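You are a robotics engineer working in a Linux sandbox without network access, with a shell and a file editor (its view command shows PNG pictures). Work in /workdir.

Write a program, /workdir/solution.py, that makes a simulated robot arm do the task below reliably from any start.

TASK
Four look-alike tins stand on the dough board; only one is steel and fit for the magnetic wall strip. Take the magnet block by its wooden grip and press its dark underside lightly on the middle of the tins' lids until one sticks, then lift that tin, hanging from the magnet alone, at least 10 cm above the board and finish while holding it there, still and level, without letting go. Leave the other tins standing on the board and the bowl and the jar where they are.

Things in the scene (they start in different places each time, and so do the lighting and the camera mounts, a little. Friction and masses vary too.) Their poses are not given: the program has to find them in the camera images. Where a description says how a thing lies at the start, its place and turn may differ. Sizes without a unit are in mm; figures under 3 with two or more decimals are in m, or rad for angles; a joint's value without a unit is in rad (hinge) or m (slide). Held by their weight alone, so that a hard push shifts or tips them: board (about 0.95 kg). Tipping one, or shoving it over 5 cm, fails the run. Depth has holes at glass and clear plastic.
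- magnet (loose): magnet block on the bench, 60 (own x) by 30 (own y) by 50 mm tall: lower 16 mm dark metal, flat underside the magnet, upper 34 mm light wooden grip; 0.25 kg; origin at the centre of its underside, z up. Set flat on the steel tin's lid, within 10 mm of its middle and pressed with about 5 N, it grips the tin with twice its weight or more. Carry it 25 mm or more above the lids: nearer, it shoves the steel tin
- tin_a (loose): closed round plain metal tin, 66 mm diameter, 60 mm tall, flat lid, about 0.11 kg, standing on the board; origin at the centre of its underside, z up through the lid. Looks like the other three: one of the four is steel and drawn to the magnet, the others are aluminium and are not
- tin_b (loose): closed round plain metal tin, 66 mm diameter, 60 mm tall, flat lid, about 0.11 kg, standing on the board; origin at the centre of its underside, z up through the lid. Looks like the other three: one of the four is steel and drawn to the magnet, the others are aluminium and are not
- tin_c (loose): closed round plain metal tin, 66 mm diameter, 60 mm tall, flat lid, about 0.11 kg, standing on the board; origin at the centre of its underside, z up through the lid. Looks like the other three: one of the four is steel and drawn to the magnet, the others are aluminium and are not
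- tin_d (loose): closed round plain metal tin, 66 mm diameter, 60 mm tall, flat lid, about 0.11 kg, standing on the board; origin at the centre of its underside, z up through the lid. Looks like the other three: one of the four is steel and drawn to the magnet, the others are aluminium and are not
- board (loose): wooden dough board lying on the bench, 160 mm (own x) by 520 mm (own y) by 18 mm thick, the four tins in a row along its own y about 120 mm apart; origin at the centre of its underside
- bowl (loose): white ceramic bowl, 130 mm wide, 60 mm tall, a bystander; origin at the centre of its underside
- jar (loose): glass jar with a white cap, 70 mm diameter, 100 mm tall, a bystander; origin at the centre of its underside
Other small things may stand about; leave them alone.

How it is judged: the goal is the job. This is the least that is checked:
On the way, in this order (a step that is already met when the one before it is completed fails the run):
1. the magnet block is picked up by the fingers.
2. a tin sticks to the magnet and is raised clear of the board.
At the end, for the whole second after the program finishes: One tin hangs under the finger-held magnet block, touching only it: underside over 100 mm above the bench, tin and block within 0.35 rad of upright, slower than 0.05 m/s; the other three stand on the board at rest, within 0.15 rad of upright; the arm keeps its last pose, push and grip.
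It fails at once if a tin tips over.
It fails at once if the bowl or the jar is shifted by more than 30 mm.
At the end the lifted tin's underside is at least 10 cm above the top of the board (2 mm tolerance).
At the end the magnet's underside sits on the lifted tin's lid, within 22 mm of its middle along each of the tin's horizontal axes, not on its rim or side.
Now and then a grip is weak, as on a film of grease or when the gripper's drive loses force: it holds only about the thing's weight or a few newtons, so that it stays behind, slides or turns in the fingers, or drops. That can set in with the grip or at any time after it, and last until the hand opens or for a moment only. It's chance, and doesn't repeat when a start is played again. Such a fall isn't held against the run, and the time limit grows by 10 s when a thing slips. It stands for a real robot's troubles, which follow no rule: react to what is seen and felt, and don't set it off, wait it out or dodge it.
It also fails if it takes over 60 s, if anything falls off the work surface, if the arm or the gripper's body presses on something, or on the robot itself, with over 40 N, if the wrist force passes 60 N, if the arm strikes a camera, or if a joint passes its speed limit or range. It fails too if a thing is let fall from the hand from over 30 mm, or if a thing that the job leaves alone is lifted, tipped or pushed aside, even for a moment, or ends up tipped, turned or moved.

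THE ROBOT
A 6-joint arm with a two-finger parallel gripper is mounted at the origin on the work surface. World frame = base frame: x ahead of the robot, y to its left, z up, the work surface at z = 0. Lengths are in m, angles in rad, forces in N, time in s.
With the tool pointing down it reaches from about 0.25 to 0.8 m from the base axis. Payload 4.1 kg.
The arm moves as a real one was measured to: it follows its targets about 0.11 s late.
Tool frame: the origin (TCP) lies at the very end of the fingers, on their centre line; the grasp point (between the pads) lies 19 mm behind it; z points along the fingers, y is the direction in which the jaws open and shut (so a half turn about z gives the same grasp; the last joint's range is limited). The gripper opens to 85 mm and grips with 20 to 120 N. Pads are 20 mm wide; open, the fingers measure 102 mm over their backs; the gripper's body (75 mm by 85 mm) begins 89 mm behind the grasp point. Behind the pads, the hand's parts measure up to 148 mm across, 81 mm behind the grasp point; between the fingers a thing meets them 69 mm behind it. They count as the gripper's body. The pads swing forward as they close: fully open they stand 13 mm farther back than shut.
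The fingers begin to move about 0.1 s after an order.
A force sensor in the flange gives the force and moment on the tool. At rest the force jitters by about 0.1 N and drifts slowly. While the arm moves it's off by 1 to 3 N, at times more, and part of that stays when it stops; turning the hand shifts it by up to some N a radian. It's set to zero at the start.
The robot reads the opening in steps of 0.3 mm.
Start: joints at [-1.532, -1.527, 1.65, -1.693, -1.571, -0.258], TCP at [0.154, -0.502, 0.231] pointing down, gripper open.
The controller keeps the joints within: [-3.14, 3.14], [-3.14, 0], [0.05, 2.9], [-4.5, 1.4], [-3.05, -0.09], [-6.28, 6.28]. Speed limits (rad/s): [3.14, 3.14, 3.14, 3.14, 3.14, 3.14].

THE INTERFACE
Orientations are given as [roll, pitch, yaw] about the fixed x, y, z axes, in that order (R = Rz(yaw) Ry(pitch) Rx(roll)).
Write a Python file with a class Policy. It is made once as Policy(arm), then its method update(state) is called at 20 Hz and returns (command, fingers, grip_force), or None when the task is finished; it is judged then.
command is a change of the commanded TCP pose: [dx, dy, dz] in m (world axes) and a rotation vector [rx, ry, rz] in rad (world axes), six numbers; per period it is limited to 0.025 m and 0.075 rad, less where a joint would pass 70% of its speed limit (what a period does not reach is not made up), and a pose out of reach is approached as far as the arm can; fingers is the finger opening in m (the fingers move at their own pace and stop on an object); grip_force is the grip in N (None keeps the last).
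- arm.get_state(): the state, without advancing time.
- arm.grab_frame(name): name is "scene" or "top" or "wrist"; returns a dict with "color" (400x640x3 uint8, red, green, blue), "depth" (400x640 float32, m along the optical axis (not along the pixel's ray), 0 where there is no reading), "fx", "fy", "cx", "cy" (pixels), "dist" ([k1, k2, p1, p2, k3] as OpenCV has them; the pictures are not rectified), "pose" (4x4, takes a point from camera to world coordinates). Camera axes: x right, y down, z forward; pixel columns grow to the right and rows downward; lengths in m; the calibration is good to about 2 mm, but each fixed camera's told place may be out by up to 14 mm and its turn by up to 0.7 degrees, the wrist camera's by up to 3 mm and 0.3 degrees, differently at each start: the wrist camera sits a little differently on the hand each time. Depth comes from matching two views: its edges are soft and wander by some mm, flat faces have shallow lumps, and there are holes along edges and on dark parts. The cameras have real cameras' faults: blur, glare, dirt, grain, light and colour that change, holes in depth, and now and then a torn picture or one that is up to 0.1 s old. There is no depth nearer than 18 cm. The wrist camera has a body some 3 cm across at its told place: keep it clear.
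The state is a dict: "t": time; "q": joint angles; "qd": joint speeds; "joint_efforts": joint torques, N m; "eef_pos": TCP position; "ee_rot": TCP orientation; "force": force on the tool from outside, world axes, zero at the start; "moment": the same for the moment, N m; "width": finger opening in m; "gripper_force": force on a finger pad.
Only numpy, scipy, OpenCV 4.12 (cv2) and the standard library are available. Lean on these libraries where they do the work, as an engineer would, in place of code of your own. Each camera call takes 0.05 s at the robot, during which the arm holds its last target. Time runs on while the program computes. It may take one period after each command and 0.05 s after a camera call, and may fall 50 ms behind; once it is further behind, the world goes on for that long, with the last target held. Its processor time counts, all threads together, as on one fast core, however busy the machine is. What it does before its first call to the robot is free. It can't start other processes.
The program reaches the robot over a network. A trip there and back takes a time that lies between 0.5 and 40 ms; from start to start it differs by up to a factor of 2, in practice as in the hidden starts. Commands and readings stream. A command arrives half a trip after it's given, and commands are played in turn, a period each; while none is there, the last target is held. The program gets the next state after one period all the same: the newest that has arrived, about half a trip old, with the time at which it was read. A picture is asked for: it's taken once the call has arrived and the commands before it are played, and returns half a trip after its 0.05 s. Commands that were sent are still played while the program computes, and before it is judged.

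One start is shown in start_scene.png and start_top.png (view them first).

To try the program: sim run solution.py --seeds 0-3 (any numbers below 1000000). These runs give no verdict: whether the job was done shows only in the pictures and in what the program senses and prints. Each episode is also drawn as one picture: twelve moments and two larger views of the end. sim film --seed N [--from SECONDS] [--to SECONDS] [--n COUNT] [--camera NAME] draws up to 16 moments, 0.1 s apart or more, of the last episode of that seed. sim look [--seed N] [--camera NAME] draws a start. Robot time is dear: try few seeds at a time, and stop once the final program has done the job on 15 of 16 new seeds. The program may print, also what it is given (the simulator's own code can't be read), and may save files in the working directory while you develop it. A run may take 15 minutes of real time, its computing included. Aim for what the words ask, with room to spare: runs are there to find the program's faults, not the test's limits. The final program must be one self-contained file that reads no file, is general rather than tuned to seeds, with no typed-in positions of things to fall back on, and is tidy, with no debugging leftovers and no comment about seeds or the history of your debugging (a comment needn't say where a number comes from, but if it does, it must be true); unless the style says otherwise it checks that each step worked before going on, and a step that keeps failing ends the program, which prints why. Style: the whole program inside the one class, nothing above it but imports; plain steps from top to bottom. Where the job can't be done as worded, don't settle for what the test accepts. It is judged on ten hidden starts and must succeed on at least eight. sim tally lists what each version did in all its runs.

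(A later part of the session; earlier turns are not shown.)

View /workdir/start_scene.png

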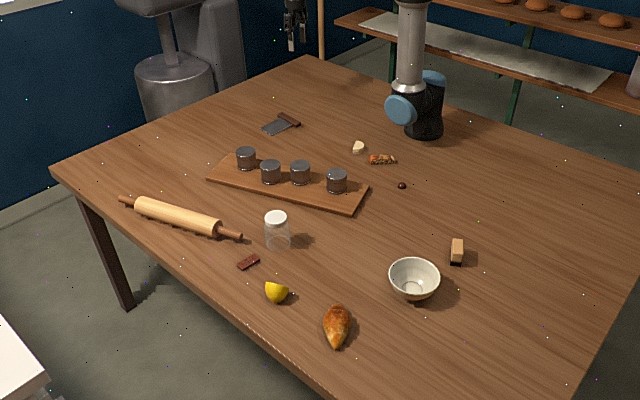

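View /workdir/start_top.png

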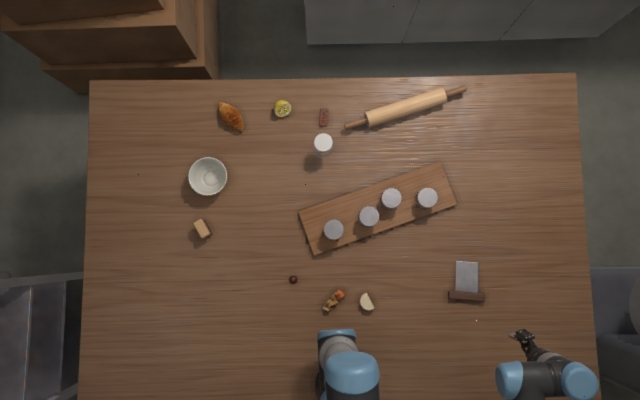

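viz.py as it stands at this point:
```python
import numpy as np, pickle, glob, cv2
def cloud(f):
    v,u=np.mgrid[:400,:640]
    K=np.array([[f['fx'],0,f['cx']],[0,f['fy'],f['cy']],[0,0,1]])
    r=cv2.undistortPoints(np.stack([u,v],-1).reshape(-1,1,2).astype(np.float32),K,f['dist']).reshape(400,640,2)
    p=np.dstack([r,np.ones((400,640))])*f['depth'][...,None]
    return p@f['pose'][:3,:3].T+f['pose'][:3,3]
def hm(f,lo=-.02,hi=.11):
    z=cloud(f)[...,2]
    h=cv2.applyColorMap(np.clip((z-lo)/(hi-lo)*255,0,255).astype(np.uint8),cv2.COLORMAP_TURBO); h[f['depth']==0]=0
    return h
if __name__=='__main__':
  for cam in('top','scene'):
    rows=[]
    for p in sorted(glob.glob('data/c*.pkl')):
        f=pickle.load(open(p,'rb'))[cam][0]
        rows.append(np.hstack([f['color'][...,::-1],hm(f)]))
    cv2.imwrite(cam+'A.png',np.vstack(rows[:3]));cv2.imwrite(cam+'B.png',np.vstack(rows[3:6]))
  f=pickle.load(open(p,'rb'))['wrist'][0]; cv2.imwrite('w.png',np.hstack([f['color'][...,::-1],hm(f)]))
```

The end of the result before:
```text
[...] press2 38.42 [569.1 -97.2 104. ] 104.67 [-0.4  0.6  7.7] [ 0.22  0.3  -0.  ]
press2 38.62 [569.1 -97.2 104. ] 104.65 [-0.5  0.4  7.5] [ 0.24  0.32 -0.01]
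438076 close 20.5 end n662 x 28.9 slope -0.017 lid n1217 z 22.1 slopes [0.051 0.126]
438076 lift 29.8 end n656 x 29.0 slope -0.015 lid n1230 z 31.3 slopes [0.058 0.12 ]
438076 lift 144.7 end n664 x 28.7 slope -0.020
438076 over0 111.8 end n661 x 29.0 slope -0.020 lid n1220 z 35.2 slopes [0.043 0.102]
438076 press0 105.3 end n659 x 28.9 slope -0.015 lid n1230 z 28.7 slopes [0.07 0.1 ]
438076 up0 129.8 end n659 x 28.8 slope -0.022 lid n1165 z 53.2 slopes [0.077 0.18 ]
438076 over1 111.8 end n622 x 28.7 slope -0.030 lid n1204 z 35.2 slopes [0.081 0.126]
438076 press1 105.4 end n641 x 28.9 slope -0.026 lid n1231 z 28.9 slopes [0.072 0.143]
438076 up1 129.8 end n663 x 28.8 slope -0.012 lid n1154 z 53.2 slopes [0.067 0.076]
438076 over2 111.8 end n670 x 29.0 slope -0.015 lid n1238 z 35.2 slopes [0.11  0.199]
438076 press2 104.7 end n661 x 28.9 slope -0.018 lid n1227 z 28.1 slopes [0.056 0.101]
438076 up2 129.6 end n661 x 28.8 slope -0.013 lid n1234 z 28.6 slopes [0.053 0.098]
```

```bash
cd /workdir; cat > t6.py <<'E'
import pickle,numpy as np,cv2,sys
from viz import cloud
from scipy.spatial.transform import Rotation as Rot
np.set_printoptions(suppress=True,linewidth=170)
for fn in('447034','419634','438076'):
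  log,fr=pickle.load(open('data/e_%s.pkl'%fn,'rb'))
  for t,n,f,s in fr:
    if n!='wrist' or t.startswith('view'): continue
    P=cloud(f); R=Rot.from_euler('xyz',s['ee_rot']).as_matrix(); T=(P-s['eef_pos'])@R*1e3; ok=f['depth']>0
    x,y,z=T[...,0],T[...,1],T[...,2]
    e=ok&(abs(y)<25)&(x>15)&(x<45)&(z>-12)&(z<12)
    yc=np.percentile(y[e],[2,98]); c=e&(abs(y-yc.mean())<10); k=np.polyfit(z[c],x[c],1)
    face=ok&(abs(y-yc.mean())<10)&(abs(x-np.polyval(k,z))<1.2)&(z<50)&(z>-12)
    print(fn,t,yc.round(1),yc.mean().round(1),k.round(2),face.sum(),np.percentile(z[face],[2,90,98]).round(1))
    if fn=='447034' and t in('lift','over1','up2','final'):
        print(z[178:214,285].round(0)*ok[178:214,285]);print(x[178:214,285].round(0)*ok[178:214,285])
E
python3 t6.py
```

```text
447034 close [-12.6  15.3] 1.3 [-0.02 28.41] 937 [-11.6  18.7  20.2]
447034 lift [-12.8  15.2] 1.2 [-0.01 28.75] 1047 [-11.6  29.4  30.2]
[ 29.  30.  29.  30.  30.  29.  28.  29.  29.  28.  -0.  24.  20.  16.  13.  11.   9.   8.   6.   4.   3.  -0.  -2.  -4.  -5.  -7.  -9. -10. -11. -14. -13. -14.  -0.
  -0.  -0.  -0.]
[31. 30. 30. 29. 29. 29. 28. 28. 27. 27.  0. 27. 28. 28. 28. 28. 28. 28. 28. 28. 28.  0. 29. 29. 29. 29. 29. 29. 29. 29. 29. 28.  0.  0.  0.  0.]
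447034 lift [-12.7  14.9] 1.1 [-0.01 28.38] 745 [-11.5  11.9  17.1]
[145. 144. 145. 145. 143. 146. 143. 141. 134. 119.  -0.  -0.  -0.  22.  17.  12.  10.   8.   7.   5.   2.  -0.  -2.  -3.  -7.  -8.  -8. -10. -11. -12. -13. -15.  -0.
  -0.  -0.  -0.]
[ 5.  4.  3.  2.  2.  1.  1.  0.  1.  4.  0.  0.  0. 26. 27. 28. 28. 28. 28. 28. 28.  0. 29. 29. 29. 29. 29. 29. 29. 29. 29. 29.  0.  0.  0.  0.]
447034 over0 [-12.8  14.9] 1.1 [-0.   28.52] 806 [-11.6  13.2  18. ]
447034 press0 [-12.8  15.3] 1.2 [-0.02 28.57] 960 [-11.5  19.1  20.5]
447034 up0 [-12.9  15.2] 1.2 [-0.02 28.51] 769 [-11.7  13.6  19.4]
447034 over1 [-12.8  14.9] 1.0 [-0.   28.44] 787 [-11.7  12.6  17.7]
[ 56.  57.  57.  56.  57.  56.  56.  56.  55.  -0.  -0.  35.  25.  17.  14.  11.  10.   7.   5.   4.   2.  -1.  -0.  -4.  -6.  -6.  -9.  -9. -10. -11. -12. -13.  -0.
  -0.  -0.  -0.]
[25. 24. 24. 23. 22. 22. 22. 21. 21.  0.  0. 24. 26. 28. 28. 28. 28. 28. 29. 28. 29. 29.  0. 29. 29. 29. 29. 29. 28. 28. 28. 28.  0.  0.  0.  0.]
447034 press1 [-12.7  15.2] 1.3 [-0.02 28.41] 940 [-11.5  18.7  20.4]
447034 up1 [-12.7  14.9] 1.1 [-0.01 28.34] 792 [-11.6  13.5  19.6]
447034 over2 [-12.6  14.9] 1.1 [ 0.   28.28] 809 [-11.6  13.   17.7]
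447034 press2 [-12.8  15. ] 1.1 [-0.02 28.48] 1004 [-11.6  23.8  25.3]
447034 up2 [-12.8  15.2] 1.2 [-0.01 28.5 ] 1081 [-11.5  25.7  27.5]
[ 29.  27.  27.  26.  26.  25.  26.  26.  24.  25.  23.  21.  19.  17.  14.  12.  11.   8.   7.   5.   4.   1.  -1.  -3.  -5.  -6.  -7. -10. -11. -11. -13. -13.  -0.
  -0.  -0.  -0.]
[31. 31. 31. 30. 30. 30. 29. 28. 28. 27. 28. 28. 28. 28. 28. 28. 28. 28. 28. 28. 28. 28. 29. 28. 29. 29. 28. 29. 29. 28. 29. 28.  0.  0.  0.  0.]
447034 final [-12.8  15.6] 1.4 [-0.02 28.27] 1032 [-11.5  24.9  26.4]
[ 27.  26.  26.  26.  26.  26.  26.  25.  26.  23.  23.  -0.  20.  15.  14.  13.  10.   7.   7.   6.  -0.   1.  -2.  -3.  -4.  -7.  -8.  -9. -11. -12. -13. -12.  -0.
  -0.  -0.  -0.]
[32. 31. 31. 30. 30. 29. 29. 29. 28. 28. 28.  0. 28. 28. 28. 28. 28. 28. 28. 28.  0. 28. 29. 29. 29. 29. 29. 28. 29. 29. 29. 28.  0.  0.  0.  0.]
419634 close [-15.3  12.8] -1.3 [-0.03 28.8 ] 910 [-11.7  19.2  20.8]
419634 lift [-15.2  12.5] -1.4 [-0.03 28.94] 1020 [-11.6  29.9  30.9]
419634 lift [-15.3  12.1] -1.6 [-0.01 28.93] 740 [-11.6  12.4  18.2]
419634 over0 [-15.3  12.1] -1.6 [-0.02 28.96] 756 [-11.6  14.1  20.5]
419634 press0 [-15.3  13.1] -1.1 [-0.02 28.95] 930 [-11.5  20.   21.6]
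419634 up0 [-15.1  12.4] -1.4 [-0.03 29.05] 762 [-11.7  14.1  20.9]
419634 over1 [-15.3  12.3] -1.5 [-0.03 29.03] 749 [-11.5  13.7  19.8]
419634 press1 [-15.4  12.8] -1.3 [-0.01 28.98] 877 [-11.5  20.5  23.6]
419634 up1 [-15.2  12.5] -1.4 [-0.02 29.05] 750 [-11.6  13.7  19.2]
419634 over2 [-15.2  12.4] -1.4 [-0.03 29.06] 720 [-11.8  13.7  20.1]
419634 press2 [-15.2  12.9] -1.2 [-0.02 28.99] 1005 [-11.4  25.2  34. ]
419634 up2 [-15.   12.5] -1.2 [-0.01 28.96] 1103 [-11.1  26.8  40.2]
419634 final [-15.3  12.7] -1.3 [-0.03 28.99] 998 [-11.6  26.2  27.9]
438076 close [-13.1  15.2] 1.1 [-0.02 28.87] 966 [-11.6  20.7  22.7]
438076 lift [-13.   14.8] 0.9 [-0.02 28.98] 1097 [-11.3  31.4  32.5]
438076 lift [-13.   14.6] 0.8 [-0.02 28.74] 825 [-11.5  15.6  21.4]
438076 over0 [-13.   14.8] 0.9 [-0.01 28.79] 857 [-11.5  16.   21.7]
438076 press0 [-12.9  14.9] 1.0 [-0.02 28.69] 1021 [-11.6  27.   28.5]
438076 up0 [-13.1  14.8] 0.8 [-0.02 28.84] 1082 [-11.5  27.7  29.2]
438076 final [-13.   14.8] 0.9 [-0.03 28.99] 1026 [-11.6  27.6  28.8]
```

```bash
cd /workdir; rm data/f_*; cat > solution.py <<'E'
import cv2
import numpy as np
from scipy import ndimage
from scipy.spatial.transform import Rotation


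class Policy:
    """Find the steel tin with the magnet block and hold it up.

    The steps are generators that yield one command per period; do_job lists them.
    """

    PERIOD = 0.05

    # The things (m).
    BOARD_TOP = 0.018
    LID_TOP = 0.078
    TIN_RADIUS = 0.033
    BLOCK_LENGTH = 0.060
    BLOCK_WIDTH = 0.030
    BLOCK_HEIGHT = 0.050
    STEEL_GAP = 0.006     # the steel tin's lid stays this far below the block when it sticks

    # The hand (m, N).
    OVERHANG = 0.0205     # block's underside beyond the TCP: the pads lie on the wood only
    GRIP_FORCE = 60.0
    CARRY_Z = LID_TOP + 0.040 + OVERHANG
    HOLD_Z = LID_TOP + 0.135 + OVERHANG
    VIEW_Z = 0.20
    VIEW_SPOT = (0.060, 0.016, 0.0)   # tool frame: where the wrist camera sees past the fingers

    # Presses (N).
    LIGHT_PRESS = 5.0
    FIRM_PRESS = 12.0     # only for a lid that answers to the magnet: 5 N does not make it hold

    class Failure(Exception):
        """The job cannot go on."""

    class Slip(Exception):
        """The block has moved in the fingers or left them."""

    def __init__(self, arm):
        self.arm = arm
        self.rays = {}
        self.fingers = 0.085
        self.holding = False
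        self.depth_bias = 0.0
        self.steps = self.do_job()

    def update(self, state):
        self.state = state
        try:
            command = next(self.steps)
        except StopIteration:
            return None
        except self.Failure as why:
            self.say(f"giving up: {why}")
            return None
        return command, self.fingers, self.GRIP_FORCE

    def say(self, text):
        print(f"{self.state['t']:5.1f} s  {text}")

    # ------------------------------------------------------------------ the job

    def do_job(self):
        self.target = np.array(self.state["eef_pos"])
        self.turn = Rotation.from_euler("xyz", self.state["ee_rot"])
        self.tins, places = self.overview()
        self.row_yaw = self.outward(self.long_axis(self.tins) + np.pi / 2, self.tins.mean(axis=0))
        yield from self.measure_tins([0, 1, 2, 3])
        self.untried = sorted(range(4), key=lambda i: np.linalg.norm(self.tins[i] - places[0]))

        dropped = False
        for _ in range(4):
            try:
                block = yield from self.find_block(places)
                yield from self.pick_up(*block)
                if self.tin_hangs:
                    self.untried = [self.nearest_tin()]
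                elif dropped:
                    yield from self.measure_tins(self.untried)
                yield from self.try_tins()
                yield from self.lift_and_hold()
                self.say("done: the steel tin hangs from the magnet")
                return
            except self.Slip as why:
                self.say(f"slip: {why}; taking the block anew")
                dropped = yield from self.let_go()
                places = [self.target[:2] + self.turn.apply([ahead, 0, 0])[:2]
                          for ahead in (0.0, 0.10, -0.10)]
        raise self.Failure("the block keeps slipping")

    def overview(self):
        """From the top camera: the tins in row order, and likely places of the block."""
        for _ in range(3):
            points = self.world_points("top", 3)
            reach = np.hypot(points[..., 0], points[..., 1])
            points[~((reach > 0.2) & (reach < 0.9))] = np.nan
            height = points[..., 2] - self.bench_level(points, (0.04, 0.015, 0.008, 0.008))
            height = cv2.medianBlur(np.nan_to_num(height).astype(np.float32), 3)

            tins = []
            for patch in self.patches(height > 0.058, points, 100):
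                misfit = abs(np.percentile(height[patch], 80) - self.LID_TOP)
                width, length = self.spread(points[patch][:, :2])
                if misfit < 0.014 and width > 0.035 and length < 0.09:
                    tins.append((misfit, points[patch][:, :2].mean(axis=0)))

            blocks = []
            for patch in self.patches(height > 0.028, points, 50):
                width, length = self.spread(points[patch][:, :2])
                misfit = (abs(np.percentile(height[patch], 85) - self.BLOCK_HEIGHT)
                          + abs(width - self.BLOCK_WIDTH) + abs(length - self.BLOCK_LENGTH))
                if misfit < 0.05:
                    blocks.append((misfit, points[patch][:, :2].mean(axis=0)))

            if len(tins) >= 4 and blocks:
                tins = np.array([xy for _, xy in sorted(tins, key=lambda t: t[0])[:4]])
                row = self.long_axis(tins)
                along = (tins - self.target[:2]) @ [np.cos(row), np.sin(row)]
                order = np.argsort(along * np.sign(along.mean()))
                return tins[order], [xy for _, xy in sorted(blocks, key=lambda b: b[0])[:3]]
        raise self.Failure("the top camera does not show four tins and the block")

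    def measure_tins(self, which):
        """Find the middles of these lids with the wrist camera, two at a look."""
        todo = list(which)
        for _ in range(len(todo) + 2):
            if not todo:
                return
            spot = self.tins[todo[:2]].mean(axis=0)
            if np.linalg.norm(spot - self.tins[todo[0]]) > 0.10:
                spot = self.tins[todo[0]]
            points = yield from self.look_at(spot, self.row_yaw)
            for patch in self.patches(abs(points[..., 2] - self.LID_TOP) < 0.006, points, 1500):
                outline = cv2.convexHull(points[patch][:, :2].astype(np.float32) * 1000)
                moments = cv2.moments(outline)
                middle = np.array([moments["m10"], moments["m01"]]) / moments["m00"] / 1000
                radius = np.sqrt(moments["m00"] / np.pi) / 1000
                i = int(np.argmin(np.linalg.norm(self.tins - middle, axis=1)))
                if (i in todo and abs(radius - self.TIN_RADIUS) < 0.003
                        and np.linalg.norm(middle - self.tins[i]) < 0.06
                        and np.linalg.norm(middle - spot) < 0.14):
                    self.tins[i] = middle
                    todo.remove(i)
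        if todo:
            raise self.Failure("the wrist camera does not find every tin's lid")

    def find_block(self, places):
        """Look at each place until the upright block is seen: its foot, yaw and surroundings."""
        for place in places:
            yaw = self.outward(self.turn.as_euler("xyz")[2], place)
            for _ in range(2):
                points = yield from self.look_at(place, yaw)
                found = self.upright_block(points)
                if found is None:
                    continue
                foot, long_axis = found
                if np.linalg.norm(foot[:2] - place) < 0.05:
                    return foot, self.outward(long_axis, foot[:2]), points
                place = foot[:2]
        raise self.Failure("the block is not to be seen standing upright")

    def upright_block(self, points):
        """The block's top is a level rectangle; it may stand on the bench, the board or a tin."""
        best, found = 0.016, None
        for floor in (0.0, self.BOARD_TOP, self.LID_TOP, self.LID_TOP + self.STEEL_GAP):
            level = points[..., 2] - floor - self.BLOCK_HEIGHT
            for patch in self.patches(abs(level) < 0.007, points, 800):
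                top = points[patch][:, :2].astype(np.float32)
                middle, sides, angle = cv2.minAreaRect(top * 1000)
                misfit = (abs(max(sides) / 1000 - self.BLOCK_LENGTH)
                          + abs(min(sides) / 1000 - self.BLOCK_WIDTH)
                          + abs(np.median(level[patch])) + np.std(level[patch]))
                if misfit < best:
                    long_axis = np.radians(angle if sides[0] > sides[1] else angle + 90)
                    best, found = misfit, (np.append(np.array(middle) / 1000, floor), long_axis)
        return found

    def pick_up(self, foot, yaw, points):
        """Take the block across its wooden grip and raise it to the carrying height."""
        grasp = foot + [0, 0, self.OVERHANG]
        self.fingers = self.free_opening(grasp, yaw, points)
        yield from self.move([*grasp[:2], max(self.CARRY_Z, grasp[2] + 0.055)], yaw)
        yield from self.settle()
        if not (yield from self.lower_to(grasp[2], 0.15)):
            raise self.Failure("the fingers met something on the way down to the block")
        yield from self.settle()
        self.fingers = 0.0
        yield from self.wait(0.6)
        self.holding, self.resting_place, self.overhang = True, foot, self.OVERHANG
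        if abs(self.state["width"] - self.BLOCK_WIDTH) > 0.008:
            raise self.Slip("the fingers did not close on the block")
        yield from self.move([*grasp[:2], self.CARRY_Z], speed=0.15)
        yield from self.check_block()
        self.say("holding the block")

    def free_opening(self, grasp, yaw, points):
        """The widest finger opening with which the hand clears the things around the block."""
        around = points[np.isfinite(points[..., 2])][::3] - grasp
        x, y, z = Rotation.from_euler("z", -yaw).apply(around).T
        in_line = (abs(x) < 0.018) & (abs(y) > 0.021) & (z > -0.001)
        for opening in (0.062, 0.052, 0.042):
            backs = opening / 2 + np.interp(z, [0.035, 0.055, 0.10], [0.012, 0.030, 0.043])
            if np.count_nonzero(in_line & (abs(y) < backs)) < 40:
                return opening
        raise self.Failure("there is no room for the fingers beside the block")

    def try_tins(self):
        """Press the magnet on one lid after another until a tin comes up with it."""
        for force in (self.LIGHT_PRESS, self.FIRM_PRESS):
            while self.untried:
                if (yield from self.try_tin(self.untried[0], force)):
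                    return
                self.untried.pop(0)
            if force == self.LIGHT_PRESS:
                self.untried = list(np.argsort(np.linalg.norm(self.tins - self.target[:2], axis=1)))
        raise self.Failure("no tin sticks to the magnet")

    def try_tin(self, i, force):
        for firm in (self.FIRM_PRESS, 1.4 * self.FIRM_PRESS):
            offset = self.pointing_down(self.row_yaw).apply([*self.block_offset, 0])[:2]
            above = [*(self.tins[i] - offset), self.CARRY_Z]
            yield from self.move(above, self.row_yaw, speed=0.25)
            self.resting_place = np.append(above[:2], self.LID_TOP)
            yield from self.check_block()
            push, drawn = yield from self.press(self.LID_TOP + self.OVERHANG, force, firm)
            if push is None:
                raise self.Slip("the block gave way under the press")
            yield from self.move(above, speed=0.08)
            yield from self.check_block()
            self.say(f"tin {i + 1}: pressed with {push:.1f} N, "
                     + ("it sticks" if self.tin_hangs else "it stays"))
            if self.tin_hangs or not drawn:
                break
            yield from self.measure_tins([i])
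        return self.tin_hangs

    def press(self, contact_z, force, firm):
        """Set the block down and press; the steel tin is felt early and gets the firm force.

        Returns the force reached (None if there was no resistance) and whether it came early.
        """
        yield from self.lower_to(min(self.target[2], contact_z + 0.014), 0.10)
        zero = yield from self.force_at_rest()
        touching = steady = 0
        drawn = False
        for _ in range(160):
            push = self.state["force"][2] - zero
            gap = self.state["eef_pos"][2] - contact_z
            touching = touching + 1 if push > 2.5 else 0
            drawn = drawn or (touching >= 2 and gap > 0.003)
            lack = (firm if drawn else force) - push
            steady = steady + 1 if touching and abs(lack) < 1.2 else 0
            if steady >= 4:
                return push, drawn
            if gap < -0.003:
                break
            if touching:
                step = np.clip(lack * (4e-5 if drawn else 8e-6), -2e-4, 2e-4)
            else:
                step = 4e-4 if gap > 0.002 else 1.8e-4
            yield self.aim(self.target - [0, 0, step])
        return None, drawn

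    def lift_and_hold(self):
        yield from self.move([*self.target[:2], self.HOLD_Z], speed=0.12)
        yield from self.wait(0.5)
        yield from self.check_block()
        if not self.tin_hangs:
            raise self.Failure("the tin came off the magnet during the lift")

    def let_go(self):
        """After a slip: set the block down if it is still held, and open. True if it fell."""
        self.holding = False
        yield from self.wait(0.2)
        if self.block_in_fingers():
            yield from self.move([*self.resting_place[:2], self.target[2]], speed=0.2)
            self.see_block()
            contact_z = self.resting_place[2] + self.overhang
            yield from self.press(contact_z, 3.0, 3.0)
        fell = not self.block_in_fingers()
        self.fingers = 0.050
        yield from self.wait(0.5)
        yield from self.move([*self.target[:2], max(self.target[2], self.VIEW_Z)], speed=0.25)
        self.fingers = 0.085
        return fell

    # ------------------------------------------------------------ the held block

    def block_in_fingers(self):
        return self.state["width"] > self.BLOCK_WIDTH - 0.008

    def check_block(self):
        """Raise Slip unless the block is gripped firmly and sits as it was taken."""
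        yield from self.settle()
        if self.state["gripper_force"] < 0.5 * self.GRIP_FORCE:
            raise self.Slip("the grip has lost its force")
        for _ in range(3):
            fault = self.see_block()
            if fault is None:
                return
            yield from self.wait(self.PERIOD)
        raise self.Slip(fault)

    def see_block(self):
        """Measure the block's near end face, and any lid under it, in the tool frame.

        Sets block_offset, overhang and tin_hangs; returns what is wrong, or None.
        """
        points = self.world_points("wrist", 1)[::1, ::2].reshape(-1, 3)
        points = points[np.linalg.norm(points - self.state["eef_pos"], axis=1) < 0.12]
        points[:, 2] -= self.depth_bias
        tool = Rotation.from_euler("xyz", self.state["ee_rot"]).as_matrix()
        x, y, z = ((points - self.state["eef_pos"]) @ tool).T

        face = (abs(x - 0.030) < 0.017) & (abs(y) < 0.025) & (abs(z) < 0.012)
        if np.count_nonzero(face) < 100:
            return "the block's end is not where it should be"
        side = np.percentile(y[face], [2, 98]).mean()
        strip = abs(y - side) < 0.010
        tilt, end = np.polyfit(z[face & strip], x[face & strip], 1)
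        self.block_offset = (end - (self.BLOCK_LENGTH / 2 - 0.001), side)

        beside = ((np.hypot(x - self.block_offset[0], y - side) < self.TIN_RADIUS - 0.002)
                  & (abs(y - side) > 0.019) & (z > 0.010))
        above_standing_lid = self.state["eef_pos"][2] - z > self.LID_TOP + 0.012
        lifted = beside & above_standing_lid & (z < 0.060)
        self.tin_hangs = bool(np.count_nonzero(lifted) > max(60, np.count_nonzero(beside & ~lifted)))
        if self.tin_hangs:
            self.overhang = np.median(z[lifted]) - self.STEEL_GAP
        else:
            on_face = strip & (abs(x - end - tilt * z) < 0.0012) & (z < 0.05)
            self.overhang = np.percentile(z[on_face], 98) + 0.0015

        if abs(tilt) > 0.10:
            return f"the block has turned by {tilt:.2f} rad"
        if abs(self.overhang - self.OVERHANG) > 0.005:
            return f"the block has slid by {1000 * (self.overhang - self.OVERHANG):.0f} mm"
        return None

    def nearest_tin(self):
        return int(np.argmin(np.linalg.norm(self.tins - self.target[:2], axis=1)))

    # ------------------------------------------------------------------- seeing

    def look_at(self, xy, yaw):
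        """Bring the wrist camera over xy; its points, with z as height above the bench."""
        offset = self.pointing_down(yaw).apply(self.VIEW_SPOT)
        yield from self.move([*(xy - offset[:2]), self.VIEW_Z], yaw)
        yield from self.settle()
        points = self.world_points("wrist", 2)
        bench = self.bench_level(points, (0.009, 0.004, 0.003))
        self.depth_bias = np.nanmedian(bench[::8, ::8])
        points[..., 2] -= bench
        return points

    def world_points(self, camera, count):
        """One world point per pixel, averaged over count frames; NaN where there is no depth."""
        frames = [self.arm.grab_frame(camera) for _ in range(count)]
        frame = frames[-1]
        if camera not in self.rays:
            rows, columns = np.indices(frame["depth"].shape, dtype=np.float32)
            lens = np.array([[frame["fx"], 0, frame["cx"]], [0, frame["fy"], frame["cy"]], [0, 0, 1]])
            flat = cv2.undistortPoints(np.dstack([columns, rows]).reshape(-1, 1, 2), lens,
                                       np.asarray(frame["dist"], float))
            self.rays[camera] = np.dstack([flat.reshape(*rows.shape, 2), np.ones_like(rows)])
        depths = np.array([f["depth"] for f in frames])
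        readings = np.count_nonzero(depths, axis=0).astype(np.float32)
        depth = depths.sum(axis=0) / np.where(readings > 0, readings, np.nan)
        return cv2.transform(self.rays[camera] * depth[..., None], frame["pose"][:3])

    def bench_level(self, points, tolerances):
        """The bench's height under each point as this camera has it: a trimmed plane fit."""
        sample = points[::5, ::5].reshape(-1, 3)
        sample = sample[np.isfinite(sample[:, 2])]
        basis = np.column_stack([sample[:, :2], np.ones(len(sample))])
        plane = np.zeros(3)
        for tolerance in tolerances:
            near = abs(sample[:, 2] - basis @ plane) < tolerance
            if np.count_nonzero(near) < 200:
                raise self.Failure("the camera does not see the bench")
            plane = np.linalg.lstsq(basis[near], sample[near, 2], rcond=None)[0]
        return points[..., 0] * plane[0] + points[..., 1] * plane[1] + plane[2]

    @staticmethod
    def patches(mask, points, least):
        """Pixel indices of each connected part of the mask that has enough depth readings."""
        joined = cv2.morphologyEx(mask.astype(np.uint8), cv2.MORPH_CLOSE, np.ones((3, 3), np.uint8))
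        labels = cv2.connectedComponents(joined)[1]
        labels[~(mask & np.isfinite(points[..., 2]))] = 0
        parts = ndimage.value_indices(labels, ignore_value=0).values()
        return [part for part in parts if len(part[0]) >= least]

    @staticmethod
    def spread(xy):
        """Width and length of the rectangle that has the same spread as these points."""
        return np.sqrt(12 * np.linalg.eigvalsh(np.cov(xy.T)))

    @staticmethod
    def long_axis(xy):
        dx, dy = np.linalg.eigh(np.cov(xy.T))[1][:, 1]
        return np.arctan2(dy, dx)

    # ------------------------------------------------------------------- moving

    @staticmethod
    def pointing_down(yaw):
        return Rotation.from_euler("xyz", [np.pi, 0, yaw])

    @staticmethod
    def outward(yaw, xy):
        """yaw or its half turn, whichever keeps the wrist camera away from the base at xy."""
        radial = np.arctan2(xy[1], xy[0])
        return radial + (yaw - radial + np.pi / 2) % np.pi - np.pi / 2

    def aim(self, position, turn=None):
        """The command that takes the commanded pose to this one."""
        if self.holding and not self.block_in_fingers():
            raise self.Slip("the block has left the fingers")
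        turn = self.turn if turn is None else turn
        command = np.append(position - self.target, (turn * self.turn.inv()).as_rotvec())
        self.target, self.turn = np.array(position), turn
        return command

    def move(self, position, yaw=None, speed=0.4):
        """A straight move that starts and stops smoothly and spares the joints' speed limits."""
        start, start_turn = self.target, self.turn
        way = np.array(position) - start
        swing = np.zeros(3) if yaw is None else (self.pointing_down(yaw) * start_turn.inv()).as_rotvec()
        length, angle = np.linalg.norm(way), np.linalg.norm(swing)
        duration = np.pi / 2 * max(length / speed, angle / 1.3, (angle + length / 0.3) / 2.0,
                                   np.sqrt(2 * length / 1.2))
        count = int(np.ceil(duration / self.PERIOD))
        for k in range(1, count + 1):
            share = (1 - np.cos(np.pi * k / count)) / 2
            yield self.aim(start + share * way, Rotation.from_rotvec(share * swing) * start_turn)

    def lower_to(self, z, speed):
        """Move straight down; stop and return False if something is in the way."""
        zero = self.state["force"][2]
        for command in self.move([*self.target[:2], z], speed=speed):
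            yield command
            if self.state["force"][2] - zero > 8.0:
                yield self.aim(self.state["eef_pos"] + [0, 0, 0.004])
                return False
        return True

    def wait(self, seconds):
        for _ in range(round(seconds / self.PERIOD)):
            yield self.aim(self.target)

    def settle(self):
        """Wait until the arm has caught up with its target."""
        for _ in range(20):
            yield self.aim(self.target)
            if (np.linalg.norm(self.state["eef_pos"] - self.target) < 0.001
                    and np.abs(self.state["qd"]).max() < 0.01):
                return
        raise self.Failure("the arm does not reach its target")

    def force_at_rest(self):
        yield from self.wait(0.2)
        readings = []
        for _ in range(3):
            yield self.aim(self.target)
            readings.append(self.state["force"][2])
        return np.mean(readings)
E
cat > devtail.py <<'E'

import pickle
Base=Policy
class Policy(Base):
    def __init__(s,arm):
        s.log=[]; s.fr=[]; s.id=None
        class A:
            def grab_frame(_,n):
                f=arm.grab_frame(n)
                if s.id is None: s.id=int(f['pose'][0,3]*1e6); print('id',s.id)
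                s.fr.append((n,f,s.state)); return f
        super().__init__(A())
    def see_block(s):
        r=super().see_block()
        if hasattr(s,'tin_hangs'): print('     see %.1f'%s.state['t'],np.round(np.array(s.block_offset)*1e3,1),round(s.overhang*1e3,1),s.tin_hangs,r)
        return r
    def update(s,st):
        r=super().update(st); s.log.append((st,s.target.copy()))
        if r is None:
            pickle.dump((s.log,s.fr[-26:]),open('data/d_%d.pkl'%s.id,'wb'))
        return r
E
cat solution.py devtail.py > dev.py; sim run dev.py --seeds 0-3
```

```text
seed 0: ran (27.87 s)
  peaks (forces smoothed over 0.04 s; joint_speed as a share of its limit): {'wrist_N': 9.55, 'joint_speed': 0.45}
  printed:
    id 447034
         see 9.7 [0.6 0.9] 18.4 False None
      9.7 s  holding the block
         see 11.5 [0.6 1.2] 21.2 False None
         see 15.3 [0.4 0.8] 20.8 False None
     15.3 s  tin 4: pressed with 5.9 N, it stays
         see 16.3 [0.3 1.3] 22.4 False None
         see 20.1 [0.6 0.8] 19.4 False None
     20.1 s  tin 3: pressed with 6.1 N, it stays
         see 21.4 [0.5 0.8] 21.6 False None
         see 24.7 [0.3 1.3] 21.8 True None
     24.7 s  tin 2: pressed with 12.0 N, it sticks
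         see 26.5 [0.5 1.4] 21.7 True None
     26.5 s  done: the steel tin hangs from the magnet
seed 1: ran (28.95 s)
  peaks (forces smoothed over 0.04 s; joint_speed as a share of its limit): {'wrist_N': 9.92, 'joint_speed': 0.39}
  printed:
    id 419634
         see 10.4 [ 0.1 -1.8] 19.5 False None
     10.4 s  holding the block
         see 12.5 [-0.3 -1.8] 20.0 False None
         see 16.3 [-0.1 -1.9] 20.4 False None
     16.3 s  tin 4: pressed with 6.0 N, it stays
         see 17.4 [ 0.  -1.7] 20.2 False None
         see 21.2 [ 0.  -1.5] 18.6 False None
     21.2 s  tin 3: pressed with 5.1 N, it stays
         see 22.4 [-0.2 -1.9] 19.8 False None
         see 25.8 [-0.1 -1.6] 21.8 True None
     25.8 s  tin 2: pressed with 12.0 N, it sticks
         see 27.6 [ 0. -2.] 21.6 True None
     27.6 s  done: the steel tin hangs from the magnet
seed 2: ran (19.24 s)
  peaks (forces smoothed over 0.04 s; joint_speed as a share of its limit): {'wrist_N': 11.66, 'joint_speed': 0.43}
  printed:
    id 438076
         see 10.6 [0.4 0.9] 22.5 False None
     10.6 s  holding the block
         see 13.4 [0.2 0.9] 24.6 False None
         see 16.0 [0.1 1.1] 25.1 True None
     16.0 s  tin 4: pressed with 11.8 N, it sticks
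         see 17.9 [0.2 1.1] 25.2 True None
     17.9 s  done: the steel tin hangs from the magnet
seed 3: ran (17.78 s)
  peaks (forces smoothed over 0.04 s; joint_speed as a share of its limit): {'wrist_N': 9.64, 'joint_speed': 0.43}
  printed:
    id 450175
         see 9.5 [ 1.1 -0.2] 20.6 False None
      9.5 s  holding the block
         see 11.3 [1.1 0.1] 21.4 False None
         see 14.6 [1.2 0.1] 21.9 True None
     14.6 s  tin 4: pressed with 11.8 N, it sticks
         see 16.4 [1.2 0. ] 21.8 True None
     16.4 s  done: the steel tin hangs from the magnet
seed 0 drawn, picture: /workdir/pics/film_16_0.png
seed 1 drawn, picture: /workdir/pics/film_16_1.png
seed 2 drawn, picture: /workdir/pics/film_16_2.png
seed 3 drawn, picture: /workdir/pics/film_16_3.png
4 run
```

```bash
cd /workdir; cat > t7.py <<'E'
import pickle,numpy as np,glob,time
from solution import Policy
from scipy.spatial.transform import Rotation as Rot
np.set_printoptions(suppress=True,linewidth=170)
for fn in sorted(glob.glob('data/d_*')):
  log,fr=pickle.load(open(fn,'rb'))
  for n,f,s in fr:
    if n!='wrist': continue
    class A:
        grab_frame=lambda _,n:f
    p=Policy(A()); P=p.world_points('wrist',1)
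    if s['width']>.08:
      b=p.bench_level(P,(0.009,0.004,0.003)); z=P[...,2]
      print(fn,round(s['t'],2),round(s['eef_pos'][2],4),round(f['pose'][2,3]-s['eef_pos'][2],4),'bench',round(np.nanmedian(b)*1e3,1),[round(float(np.median(z[abs(z-h)<.007])-h)*1e3,1) if (abs(z-h)<.007).sum()>2000 else None for h in(0,.018,.05,.078)])
    else:
      p.state=s; p.see_block(); print(fn,round(s['t'],2),round(f['pose'][2,3]-s['eef_pos'][2],4),'raw overhang',round(p.overhang*1e3,1))
E
python3 t7.py
```

```text
data/d_419634.pkl 2.81 0.2 0.1885 bench -0.4 [0.0, -0.8, None, -0.7]
data/d_419634.pkl 2.81 0.2 0.1885 bench -0.4 [0.0, -0.8, None, -0.8]
data/d_419634.pkl 4.22 0.2 0.1885 bench -0.3 [-0.2, -0.4, None, -0.5]
data/d_419634.pkl 4.22 0.2 0.1885 bench -0.3 [-0.2, -0.4, None, -0.5]
data/d_419634.pkl 5.88 0.1999 0.1885 bench -0.4 [-0.4, 0.2, -0.5, None]
data/d_419634.pkl 5.88 0.1999 0.1885 bench -0.4 [-0.4, 0.3, -0.5, None]
data/d_419634.pkl 10.43 0.1884 raw overhang 19.6
data/d_419634.pkl 12.53 0.1884 raw overhang 20.8
data/d_419634.pkl 16.33 0.1884 raw overhang 20.8
data/d_419634.pkl 17.38 0.1884 raw overhang 20.6
data/d_419634.pkl 21.19 0.1884 raw overhang 19.0
data/d_419634.pkl 22.44 0.1884 raw overhang 20.2
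data/d_419634.pkl 25.75 0.1883 raw overhang 22.2
data/d_419634.pkl 27.6 0.1884 raw overhang 22.0
data/d_438076.pkl 1.76 0.2 0.1885 bench -1.9 [-1.1, -2.2, None, -2.2]
data/d_438076.pkl 1.76 0.2 0.1884 bench -1.9 [-1.1, -2.2, None, -2.2]
data/d_438076.pkl 3.12 0.2 0.1884 bench -1.9 [-2.3, -1.7, None, -1.4]
data/d_438076.pkl 3.12 0.2 0.1885 bench -1.9 [-2.3, -1.7, None, -1.4]
data/d_438076.pkl 5.12 0.1999 0.1885 bench -2.0 [-1.9, -0.0, -1.3, None]
data/d_438076.pkl 5.12 0.1999 0.1885 bench -2.0 [-1.9, -0.2, -1.2, None]
data/d_438076.pkl 10.63 0.1883 raw overhang 23.4
data/d_438076.pkl 13.38 0.1884 raw overhang 25.9
data/d_438076.pkl 16.04 0.1884 raw overhang 27.1
data/d_438076.pkl 17.89 0.1884 raw overhang 27.2
data/d_447034.pkl 2.11 0.2 0.1885 bench 0.9 [1.1, 0.6, None, 0.5]
data/d_447034.pkl 2.11 0.2 0.1884 bench 0.9 [1.1, 0.6, None, 0.5]
data/d_447034.pkl 3.52 0.1999 0.1885 bench 0.7 [0.7, 0.7, None, 0.5]
data/d_447034.pkl 3.52 0.1999 0.1885 bench 0.7 [0.7, 0.7, None, 0.5]
data/d_447034.pkl 4.97 0.2 0.1885 bench 0.6 [0.6, None, 0.6, None]
data/d_447034.pkl 4.97 0.2 0.1885 bench 0.7 [0.6, None, 0.6, None]
data/d_447034.pkl 9.73 0.1884 raw overhang 17.8
data/d_447034.pkl 11.49 0.1884 raw overhang 20.6
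data/d_447034.pkl 15.34 0.1884 raw overhang 20.2
data/d_447034.pkl 16.3 0.1884 raw overhang 21.7
data/d_447034.pkl 20.15 0.1884 raw overhang 18.8
data/d_447034.pkl 21.41 0.1884 raw overhang 20.4
data/d_447034.pkl 24.66 0.1884 raw overhang 21.1
data/d_447034.pkl 26.52 0.1884 raw overhang 21.0
data/d_450175.pkl 2.21 0.2 0.1885 bench 1.5 [1.9, 1.1, None, 0.8]
data/d_450175.pkl 2.21 0.2 0.1884 bench 1.5 [1.9, 1.1, None, 0.8]
data/d_450175.pkl 3.51 0.2 0.1885 bench 1.5 [1.6, 1.3, None, 1.1]
data/d_450175.pkl 3.51 0.2 0.1885 bench 1.4 [1.5, 1.3, None, 1.1]
data/d_450175.pkl 4.97 0.1999 0.1885 bench 1.3 [1.3, 1.5, 0.9, None]
data/d_450175.pkl 4.97 0.1999 0.1885 bench 1.3 [1.3, 1.5, 1.0, None]
data/d_450175.pkl 9.53 0.1884 raw overhang 19.3
data/d_450175.pkl 11.28 0.1884 raw overhang 20.1
data/d_450175.pkl 14.57 0.1884 raw overhang 20.6
data/d_450175.pkl 16.43 0.1884 raw overhang 20.5
```

```bash
cd /workdir; cat > t8.py <<'E'
import pickle,numpy as np,sys
np.set_printoptions(suppress=True,linewidth=170)
log,fr=pickle.load(open('data/d_%s.pkl'%sys.argv[1],'rb'))
for s,p in log[::int(sys.argv[4])]:
  if float(sys.argv[2])<s['t']<float(sys.argv[3]): print(round(s['t'],2),(p*1e3).round(1),round(s['eef_pos'][2]*1e3,2),s['force'].round(1),s['moment'].round(2),round(s['width']*1e3,1),round(s['gripper_force'],1))
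E
python3 t8.py 438076 7.5 16.5 2
```

```text
7.58 [544.  308.1  97.7] 117.29 [-0.4  1.8  1.2] [-0.03 -0.02 -0.  ] 61.9 0.0
7.68 [544.  308.1  83.2] 104.98 [-1.2  0.9  0.9] [-0.04 -0.04 -0.01] 61.9 0.0
7.78 [544.  308.1  68.4] 91.12 [-1.9  2.  -0.1] [-0.02 -0.01  0.  ] 61.9 0.0
7.88 [544.  308.1  54.4] 76.54 [-1.7  0.9  0.3] [-0.02 -0.01 -0.01] 61.9 0.0
7.98 [544.  308.1  41.9] 62.12 [-0.9  1.6  0.8] [-0.03 -0.01  0.01] 61.9 0.0
8.08 [544.  308.1  31.8] 48.79 [-1.4  2.2  0.7] [-0.04 -0.02  0.01] 61.9 0.0
8.18 [544.  308.1  24.6] 37.39 [-1.1  1.5  0.3] [-0.03 -0.02 -0.  ] 61.9 0.0
8.28 [544.  308.1  21. ] 28.69 [-1.   1.6  0. ] [-0.02 -0.02  0.  ] 61.9 0.0
8.38 [544.  308.1  20.5] 23.13 [-0.7  1.9  0.4] [-0.03 -0.02  0.01] 61.9 0.0
8.48 [544.  308.1  20.5] 20.88 [0.  1.5 0.2] [-0.03 -0.01  0.01] 61.9 0.0
8.58 [544.  308.1  20.5] 20.53 [-0.7  1.6 -0.2] [-0.03 -0.02  0.03] 61.9 0.0
8.68 [544.  308.1  20.5] 20.5 [-0.5  1.4  0.2] [-0.01 -0.01  0.01] 61.9 0.0
8.78 [544.  308.1  20.5] 20.5 [-0.7  1.4 -0.2] [-0.02 -0.01 -0.  ] 48.6 0.0
8.88 [544.  308.1  20.5] 20.5 [-0.6  1.2 -0. ] [-0.02 -0.01 -0.01] 33.7 0.0
8.98 [544.  308.1  20.5] 21.01 [-0.7  1.7  4.8] [-0.08  0.09 -0.  ] 27.0 60.2
9.08 [544.  308.1  20.5] 21.01 [-0.7  1.9  4.9] [-0.09  0.1  -0.  ] 27.0 60.2
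9.18 [544.  308.1  21. ] 21.01 [-0.7  1.7  4.9] [-0.06  0.11  0.01] 27.0 60.2
9.28 [544.  308.1  24.6] 21.08 [ 0.4  1.7 -0.5] [ 0.03 -0.19  0.  ] 27.0 59.8
9.38 [544.  308.1  31.8] 22.51 [-1.8  2.1 -3. ] [-0.04 -0.01  0.  ] 27.0 59.5
9.48 [544.  308.1  41.9] 27.69 [-1.6  2.1 -3.4] [-0.03 -0.   -0.01] 27.0 59.5
9.58 [544.  308.1  54.4] 36.15 [-0.3  2.3 -3.8] [-0.04 -0.    0.  ] 27.0 59.5
9.68 [544.  308.1  68.4] 47.31 [-0.2  1.7 -3.6] [-0.    0.   -0.01] 27.0 59.5
9.78 [544.  308.1  83.2] 60.48 [-1.3  1.9 -3.2] [-0.02 -0.   -0.01] 27.0 59.5
9.88 [544.  308.1  97.7] 74.84 [-1.1  1.8 -3.9] [ 0.01 -0.01 -0.  ] 27.0 59.4
9.98 [544.  308.1 111.1] 89.52 [-0.9  1.7 -1.6] [-0.03 -0.    0.01] 29.0 17.0
10.08 [544.  308.1 122.5] 103.45 [-0.9  1.8 -2.9] [-0.02  0.   -0.01] 26.5 66.4
10.18 [544.  308.1 131.2] 115.93 [-1.7  1.  -2.7] [-0.03  0.   -0.  ] 26.5 66.4
10.28 [544.  308.1 136.6] 126.09 [-1.   2.  -2.5] [-0.02 -0.01 -0.  ] 26.5 66.4
10.38 [544.  308.1 138.5] 133.31 [-1.3  2.3 -2. ] [-0.04 -0.02  0.  ] 26.5 66.4
10.48 [544.  308.1 138.5] 137.14 [-1.4  1.7 -3.2] [-0.   -0.03 -0.01] 26.5 66.4
10.58 [544.  308.1 138.5] 138.12 [-1.   1.2 -3. ] [-0.01  0.   -0.01] 26.5 66.4
10.73 [544.1 306.5 138.5] 138.23 [-1.   2.1 -3.1] [-0.03 -0.01  0.02] 26.5 66.4
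10.83 [544.4 302.  138.5] 138.24 [-1.3  1.5 -2.8] [ 0.05 -0.01 -0.02] 26.5 66.4
10.93 [544.9 294.4 138.5] 138.23 [-0.9  2.1 -3.2] [ 0.07 -0.02 -0.01] 26.5 66.4
11.03 [545.5 284.  138.5] 138.21 [-1.   2.4 -2.7] [ 0.05 -0.01  0.01] 26.5 66.4
11.13 [546.3 271.  138.5] 138.23 [-1.   3.2 -2.9] [ 0.07 -0.01  0.01] 26.5 66.4
11.23 [547.3 255.4 138.5] 138.24 [-1.3  2.7 -2.7] [0.04 0.   0.01] 26.5 66.4
11.33 [548.4 237.5 138.5] 138.24 [-1.4  2.2 -3.2] [ 0.04 -0.01 -0.01] 26.5 66.4
11.43 [549.6 217.7 138.5] 138.26 [-0.6  2.8 -2.5] [ 0.03 -0.   -0.01] 26.5 66.4
11.53 [551.  196.2 138.5] 138.27 [-0.6  2.7 -2.5] [0.01 0.   0.  ] 26.5 66.4
11.63 [552.4 173.3 138.5] 138.27 [-0.8  2.5 -3.2] [0.03 0.   0.  ] 26.5 66.4
11.73 [553.9 149.3 138.5] 138.28 [-0.3  3.3 -2.7] [ 0.02  0.   -0.02] 26.5 66.4
11.83 [555.4 124.8 138.5] 138.29 [-0.   1.9 -2.1] [-0.01 -0.02 -0.01] 26.5 66.4
11.93 [556.9  99.9 138.5] 138.29 [ 0.   2.3 -1.9] [-0.02  0.   -0.01] 26.5 66.4
12.03 [558.4  75.2 138.5] 138.29 [ 0.3  1.3 -2.5] [-0.01 -0.   -0.  ] 26.5 66.4
12.13 [560.   50.9 138.5] 138.29 [ 0.5  1.7 -3.2] [-0.03  0.   -0.02] 26.5 66.4
12.23 [561.4  27.4 138.5] 138.3 [ 1.5  0.7 -2.2] [-0.05  0.02 -0.01] 26.5 66.4
12.33 [562.8   5.2 138.5] 138.29 [ 1.   1.7 -2.1] [-0.05 -0.   -0.  ] 26.5 66.4
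12.43 [564.1 -15.5 138.5] 138.29 [-0.   1.1 -2.6] [-0.07 -0.01 -0.01] 26.5 66.4
12.53 [565.2 -34.4 138.5] 138.27 [-0.   0.6 -2.7] [-0.08  0.01 -0.02] 26.5 66.4
12.63 [566.3 -51.2 138.5] 138.27 [-0.  -0.6 -2. ] [-0.06  0.   -0.02] 26.5 66.4
12.73 [567.2 -65.5 138.5] 138.27 [ 1.2  0.8 -2.5] [-0.07  0.    0.01] 26.5 66.4
12.83 [567.9 -77.3 138.5] 138.26 [-0.1  0.7 -1.4] [-0.09 -0.01 -0.01] 26.5 66.4
12.93 [568.5 -86.3 138.5] 138.26 [ 0.2  0.1 -2.4] [-0.09  0.   -0.01] 26.5 66.4
13.03 [568.8 -92.3 138.5] 138.24 [ 0.4  0.8 -3.4] [-0.09 -0.02  0.  ] 26.5 66.5
13.13 [569.  -95.4 138.5] 138.24 [-0.1  0.4 -2.4] [-0.1  -0.02 -0.01] 26.5 66.5
13.23 [569.  -95.8 138.5] 138.25 [-0.1  0.4 -2.7] [-0.08 -0.    0.  ] 26.5 66.5
13.33 [569.  -95.8 138.5] 138.23 [ 0.2  0.3 -2.4] [-0.05 -0.   -0.01] 26.5 66.5
13.49 [569.  -95.8 135.5] 138.24 [ 0.1  0.3 -2.2] [-0.02  0.01 -0.01] 26.5 66.5
13.59 [569.  -95.8 127.8] 136.9 [-0.2 -0.1 -2.1] [-0.   -0.02  0.01] 26.5 66.5
13.69 [569.  -95.8 119. ] 131.57 [ 0.7  0.2 -2. ] [-0.02 -0.01  0.01] 26.5 66.5
13.79 [569.  -95.8 113.3] 123.47 [ 0.6 -0.3 -2.4] [-0.03 -0.01  0.01] 26.5 66.5
13.89 [569.  -95.8 112.5] 116.23 [ 0.1  0.4 -2.6] [-0.02  0.01 -0.01] 26.5 66.5
13.99 [569.  -95.8 112.5] 112.92 [ 0.   0.7 -1.6] [-0.03 -0.   -0.01] 26.5 66.5
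14.09 [569.  -95.8 112.5] 112.52 [ 0.   0.  -0.3] [-0.08  0.05  0.01] 26.5 66.6
14.19 [569.  -95.8 112.5] 112.49 [ 0.   0.4 -0.1] [-0.07  0.04 -0.02] 26.5 66.6
14.29 [569.  -95.8 111.7] 112.47 [ 0.1  0.1 -0.4] [-0.08  0.04  0.  ] 26.5 66.6
14.39 [569.  -95.8 110.9] 112.16 [ 0.5 -0.   2. ] [-0.13 -0.03  0.  ] 26.5 66.8
14.49 [569.  -95.8 110.5] 111.53 [ 1.6 -0.9  2.6] [-0.4  -0.28  0.01] 26.5 66.9
14.59 [569.  -95.8 109.7] 110.89 [1.  0.1 1.5] [-0.33 -0.2  -0.01] 26.5 66.9
14.69 [569.  -95.8 109.3] 110.31 [ 1.1 -0.7  2.7] [-0.41 -0.12 -0.  ] 26.5 66.9
14.79 [569.  -95.8 108.9] 109.89 [-0.4 -0.8  5.5] [-0.38  0.16  0.  ] 26.5 67.2
14.89 [569.  -95.8 108.5] 109.66 [-0.9 -0.2  7.5] [-0.33  0.37  0.  ] 26.5 67.4
14.99 [569.  -95.8 108.3] 109.43 [-1.7 -0.2  9.7] [-0.28  0.59 -0.  ] 26.5 67.7
15.09 [569.  -95.8 108.2] 109.25 [-2.7  0.3 11. ] [-0.26  0.74 -0.01] 26.5 67.8
15.19 [569.  -95.8 108.2] 109.17 [-2.8  0.1 11.5] [-0.23  0.79 -0.02] 26.5 67.9
15.29 [569.  -95.8 110.2] 109.13 [-2.5 -0.1 11.2] [-0.26  0.73 -0.03] 26.5 67.8
15.39 [569.  -95.8 115.7] 109.53 [ 0.6  0.5 -2.9] [-0.05 -0.08 -0.  ] 26.5 66.5
15.49 [569.  -95.8 123.3] 112.49 [ 0.   1.  -3.5] [-0.02  0.   -0.02] 26.5 66.5
15.59 [569.  -95.8 130.9] 118.88 [ 0.   0.4 -4.3] [-0.   -0.02  0.  ] 26.5 66.5
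15.69 [569.  -95.8 136.5] 126.4 [ 0.1  0.2 -3.8] [-0.02 -0.01  0.01] 26.5 66.5
15.79 [569.  -95.8 138.5] 133.01 [-0.7  0.9 -3.4] [ 0.   -0.02 -0.02] 26.5 66.5
15.89 [569.  -95.8 138.5] 136.94 [ 0.4  0.9 -3.1] [-0.01 -0.01 -0.01] 26.5 66.5
15.99 [569.  -95.8 138.5] 138.0 [-0.1  0.5 -3.2] [-0.02  0.01 -0.  ] 26.5 66.5
16.14 [569.  -95.8 140. ] 138.13 [ 0.1  0.6 -3.4] [-0.02  0.01 -0.01] 26.5 66.5
16.24 [569.  -95.8 144.4] 138.79 [ 0.7 -0.  -4.4] [ 0.01 -0.    0.  ] 26.5 66.5
16.34 [569.  -95.8 151.4] 141.68 [ 0.   0.  -4.4] [-0.01 -0.02 -0.  ] 26.5 66.5
16.44 [569.  -95.8 160.5] 147.23 [ 0.8  1.  -4.8] [-0.01  0.01  0.01] 26.5 66.5
```

```bash
cd /workdir; python3 - <<'E'
s=open('solution.py').read()
def r(a,b):
    global s
    assert s.count(a)==1,a
    s=s.replace(a,b)
r("STEEL_GAP = 0.006 ","STEEL_GAP = 0.007 ")
r("""                yield from self.try_tins()
                yield from self.lift_and_hold()
""","""                yield from self.try_tins()
                yield from self.lift_and_hold()
""")
r("""        self.holding, self.resting_place, self.overhang = True, foot, self.OVERHANG
        if abs(self.state["width"] - self.BLOCK_WIDTH) > 0.008:
            raise self.Slip("the fingers did not close on the block")
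""","""        self.resting_place = None
        if abs(self.state["width"] - self.BLOCK_WIDTH) > 0.008 or self.grip_is_weak():
            raise self.Slip("the fingers did not close firmly on the block")
        self.holding, self.resting_place, self.overhang = True, foot, self.OVERHANG
""")
r("""self.press(self.LID_TOP + self.OVERHANG, force, firm)
            if push is None:
""","""self.press(self.LID_TOP + self.overhang, force, firm)
            if push is None:
                self.resting_place = None
""")
r("touching >= 2 and gap > 0.003","touching >= 2 and gap > 0.004")
r("if gap < -0.003:","if gap < -0.005:")
r("4e-4 if gap > 0.002","4e-4 if gap > 0.003")
r("""        yield from self.move([*self.target[:2], self.HOLD_Z], speed=0.12)
        yield from self.wait(0.5)
        yield from self.check_block()
        if not self.tin_hangs:
            raise self.Failure("the tin came off the magnet during the lift")
""","""        for retry in (False, True):
            if retry:
                self.say("the tin came off the magnet; trying it again")
                yield from self.measure_tins(self.untried[:1])
                if not (yield from self.try_tin(self.untried[0], self.FIRM_PRESS)):
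                    break
            yield from self.move([*self.target[:2], self.HOLD_Z], speed=0.12)
            yield from self.wait(0.5)
            yield from self.check_block()
            if self.tin_hangs:
                return
        raise self.Failure("the tin does not stay on the magnet")
""")
r("""        if self.block_in_fingers():
            yield from self.move([*self.resting""","""        if self.block_in_fingers() and self.resting_place is not None:
            yield from self.move([*self.resting""")
r("self.fingers = 0.050\n","self.fingers = min(0.085, max(0.042, self.state[\"width\"] + 0.014))\n")
r("""    def check_block(self):""","""    def grip_is_weak(self):
        return self.state["gripper_force"] < 0.5 * self.GRIP_FORCE

    def check_block(self):""")
r("""        if self.state["gripper_force"] < 0.5 * self.GRIP_FORCE:
            raise""","""        if self.grip_is_weak():
            raise""")
r("[::1, ::2]","[:, ::2]")
open('solution.py','w').write(s)
E
sed -i "s/^        if hasattr(s,'tin_hangs'): print/        if hasattr(s,'tin_hangs') and (r or abs(s.overhang-.0205)>.0025): print/" devtail.py
cat solution.py devtail.py > dev.py; sim run dev.py --seeds 4-11
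```

```text
seed 4: ran (41.23 s, 0.07 s of it while the program computed)
  peaks (forces smoothed over 0.04 s; joint_speed as a share of its limit): {'wrist_N': 9.94, 'joint_speed': 0.29}
  printed:
    id 422331
      9.7 s  holding the block
         see 11.2 [0.9 0.1] 24.7 False None
         see 15.0 [1.2 0.7] 31.2 False the block has slid by 11 mm
         see 15.1 [1.2 0.9] 27.6 False the block has slid by 7 mm
         see 15.2 [1.4 0.7] 26.4 False the block has slid by 6 mm
     15.3 s  slip: the block has slid by 6 mm; taking the block anew
         see 15.5 [1. 1.] 29.6 False the block has slid by 9 mm
     23.5 s  slip: the fingers did not close firmly on the block; taking the block anew
     28.6 s  holding the block
     33.2 s  tin 4: pressed with 4.5 N, it stays
     38.0 s  tin 3: pressed with 11.9 N, it sticks
     39.8 s  done: the steel tin hangs from the magnet
seed 5: ran (36.09 s)
  peaks (forces smoothed over 0.04 s; joint_speed as a share of its limit): {'wrist_N': 9.67, 'joint_speed': 0.44}
  printed:
    id 433741
     11.1 s  holding the block
     18.0 s  tin 4: pressed with 5.3 N, it stays
     23.4 s  tin 3: pressed with 6.0 N, it stays
     28.5 s  tin 2: pressed with 5.9 N, it stays
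     32.9 s  tin 1: pressed with 12.0 N, it sticks
     34.7 s  done: the steel tin hangs from the magnet
seed 6: ran (23.89 s)
  peaks (forces smoothed over 0.04 s; joint_speed as a share of its limit): {'wrist_N': 8.93, 'joint_speed': 0.27}
  printed:
    id 457370
     10.0 s  holding the block
     16.3 s  tin 4: pressed with 5.7 N, it stays
     20.7 s  tin 3: pressed with 12.0 N, it sticks
     22.5 s  done: the steel tin hangs from the magnet
seed 7: ran (18.08 s)
  peaks (forces smoothed over 0.04 s; joint_speed as a share of its limit): {'wrist_N': 9.64, 'joint_speed': 0.28}
  printed:
    id 414419
     10.1 s  holding the block
     14.9 s  tin 4: pressed with 11.8 N, it sticks
     16.7 s  done: the steel tin hangs from the magnet
seed 8: ran (18.58 s)
  peaks (forces smoothed over 0.04 s; joint_speed as a share of its limit): {'wrist_N': 11.96, 'joint_speed': 0.23}
  printed:
    id 455564
     10.0 s  holding the block
     15.4 s  tin 4: pressed with 11.7 N, it sticks
     17.2 s  done: the steel tin hangs from the magnet
seed 9: ran (25.31 s)
  peaks (forces smoothed over 0.04 s; joint_speed as a share of its limit): {'wrist_N': 10.0, 'joint_speed': 0.42}
  printed:
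    id 439218
         see 11.1 [2.3 1.5] 17.9 False None
     11.1 s  holding the block
     17.8 s  tin 4: pressed with 6.2 N, it stays
     22.1 s  tin 3: pressed with 11.5 N, it sticks
     23.9 s  done: the steel tin hangs from the magnet
seed 10: ran (18.83 s)
  peaks (forces smoothed over 0.04 s; joint_speed as a share of its limit): {'wrist_N': 10.41, 'joint_speed': 0.29}
  printed:
    id 461201
      9.9 s  holding the block
     15.6 s  tin 4: pressed with 11.8 N, it sticks
     17.5 s  done: the steel tin hangs from the magnet
seed 11: ran (35.6 s)
  peaks (forces smoothed over 0.04 s; joint_speed as a share of its limit): {'wrist_N': 9.99, 'joint_speed': 0.44}
  printed:
    id 426387
     10.6 s  holding the block
     18.1 s  tin 4: pressed with 5.0 N, it stays
     23.3 s  tin 3: pressed with 5.5 N, it stays
     28.3 s  tin 2: pressed with 5.5 N, it stays
     32.4 s  tin 1: pressed with 11.8 N, it sticks
     34.2 s  done: the steel tin hangs from the magnet
seed 4 drawn, picture: /workdir/pics/film_24_4.png
seed 5 drawn, picture: /workdir/pics/film_24_5.png
seed 6 drawn, picture: /workdir/pics/film_24_6.png
seed 7 drawn, picture: /workdir/pics/film_24_7.png
seed 8 drawn, picture: /workdir/pics/film_24_8.png
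seed 9 drawn, picture: /workdir/pics/film_24_9.png
seed 10 drawn, picture: /workdir/pics/film_24_10.png
seed 11 drawn, picture: /workdir/pics/film_24_11.png
8 run
```

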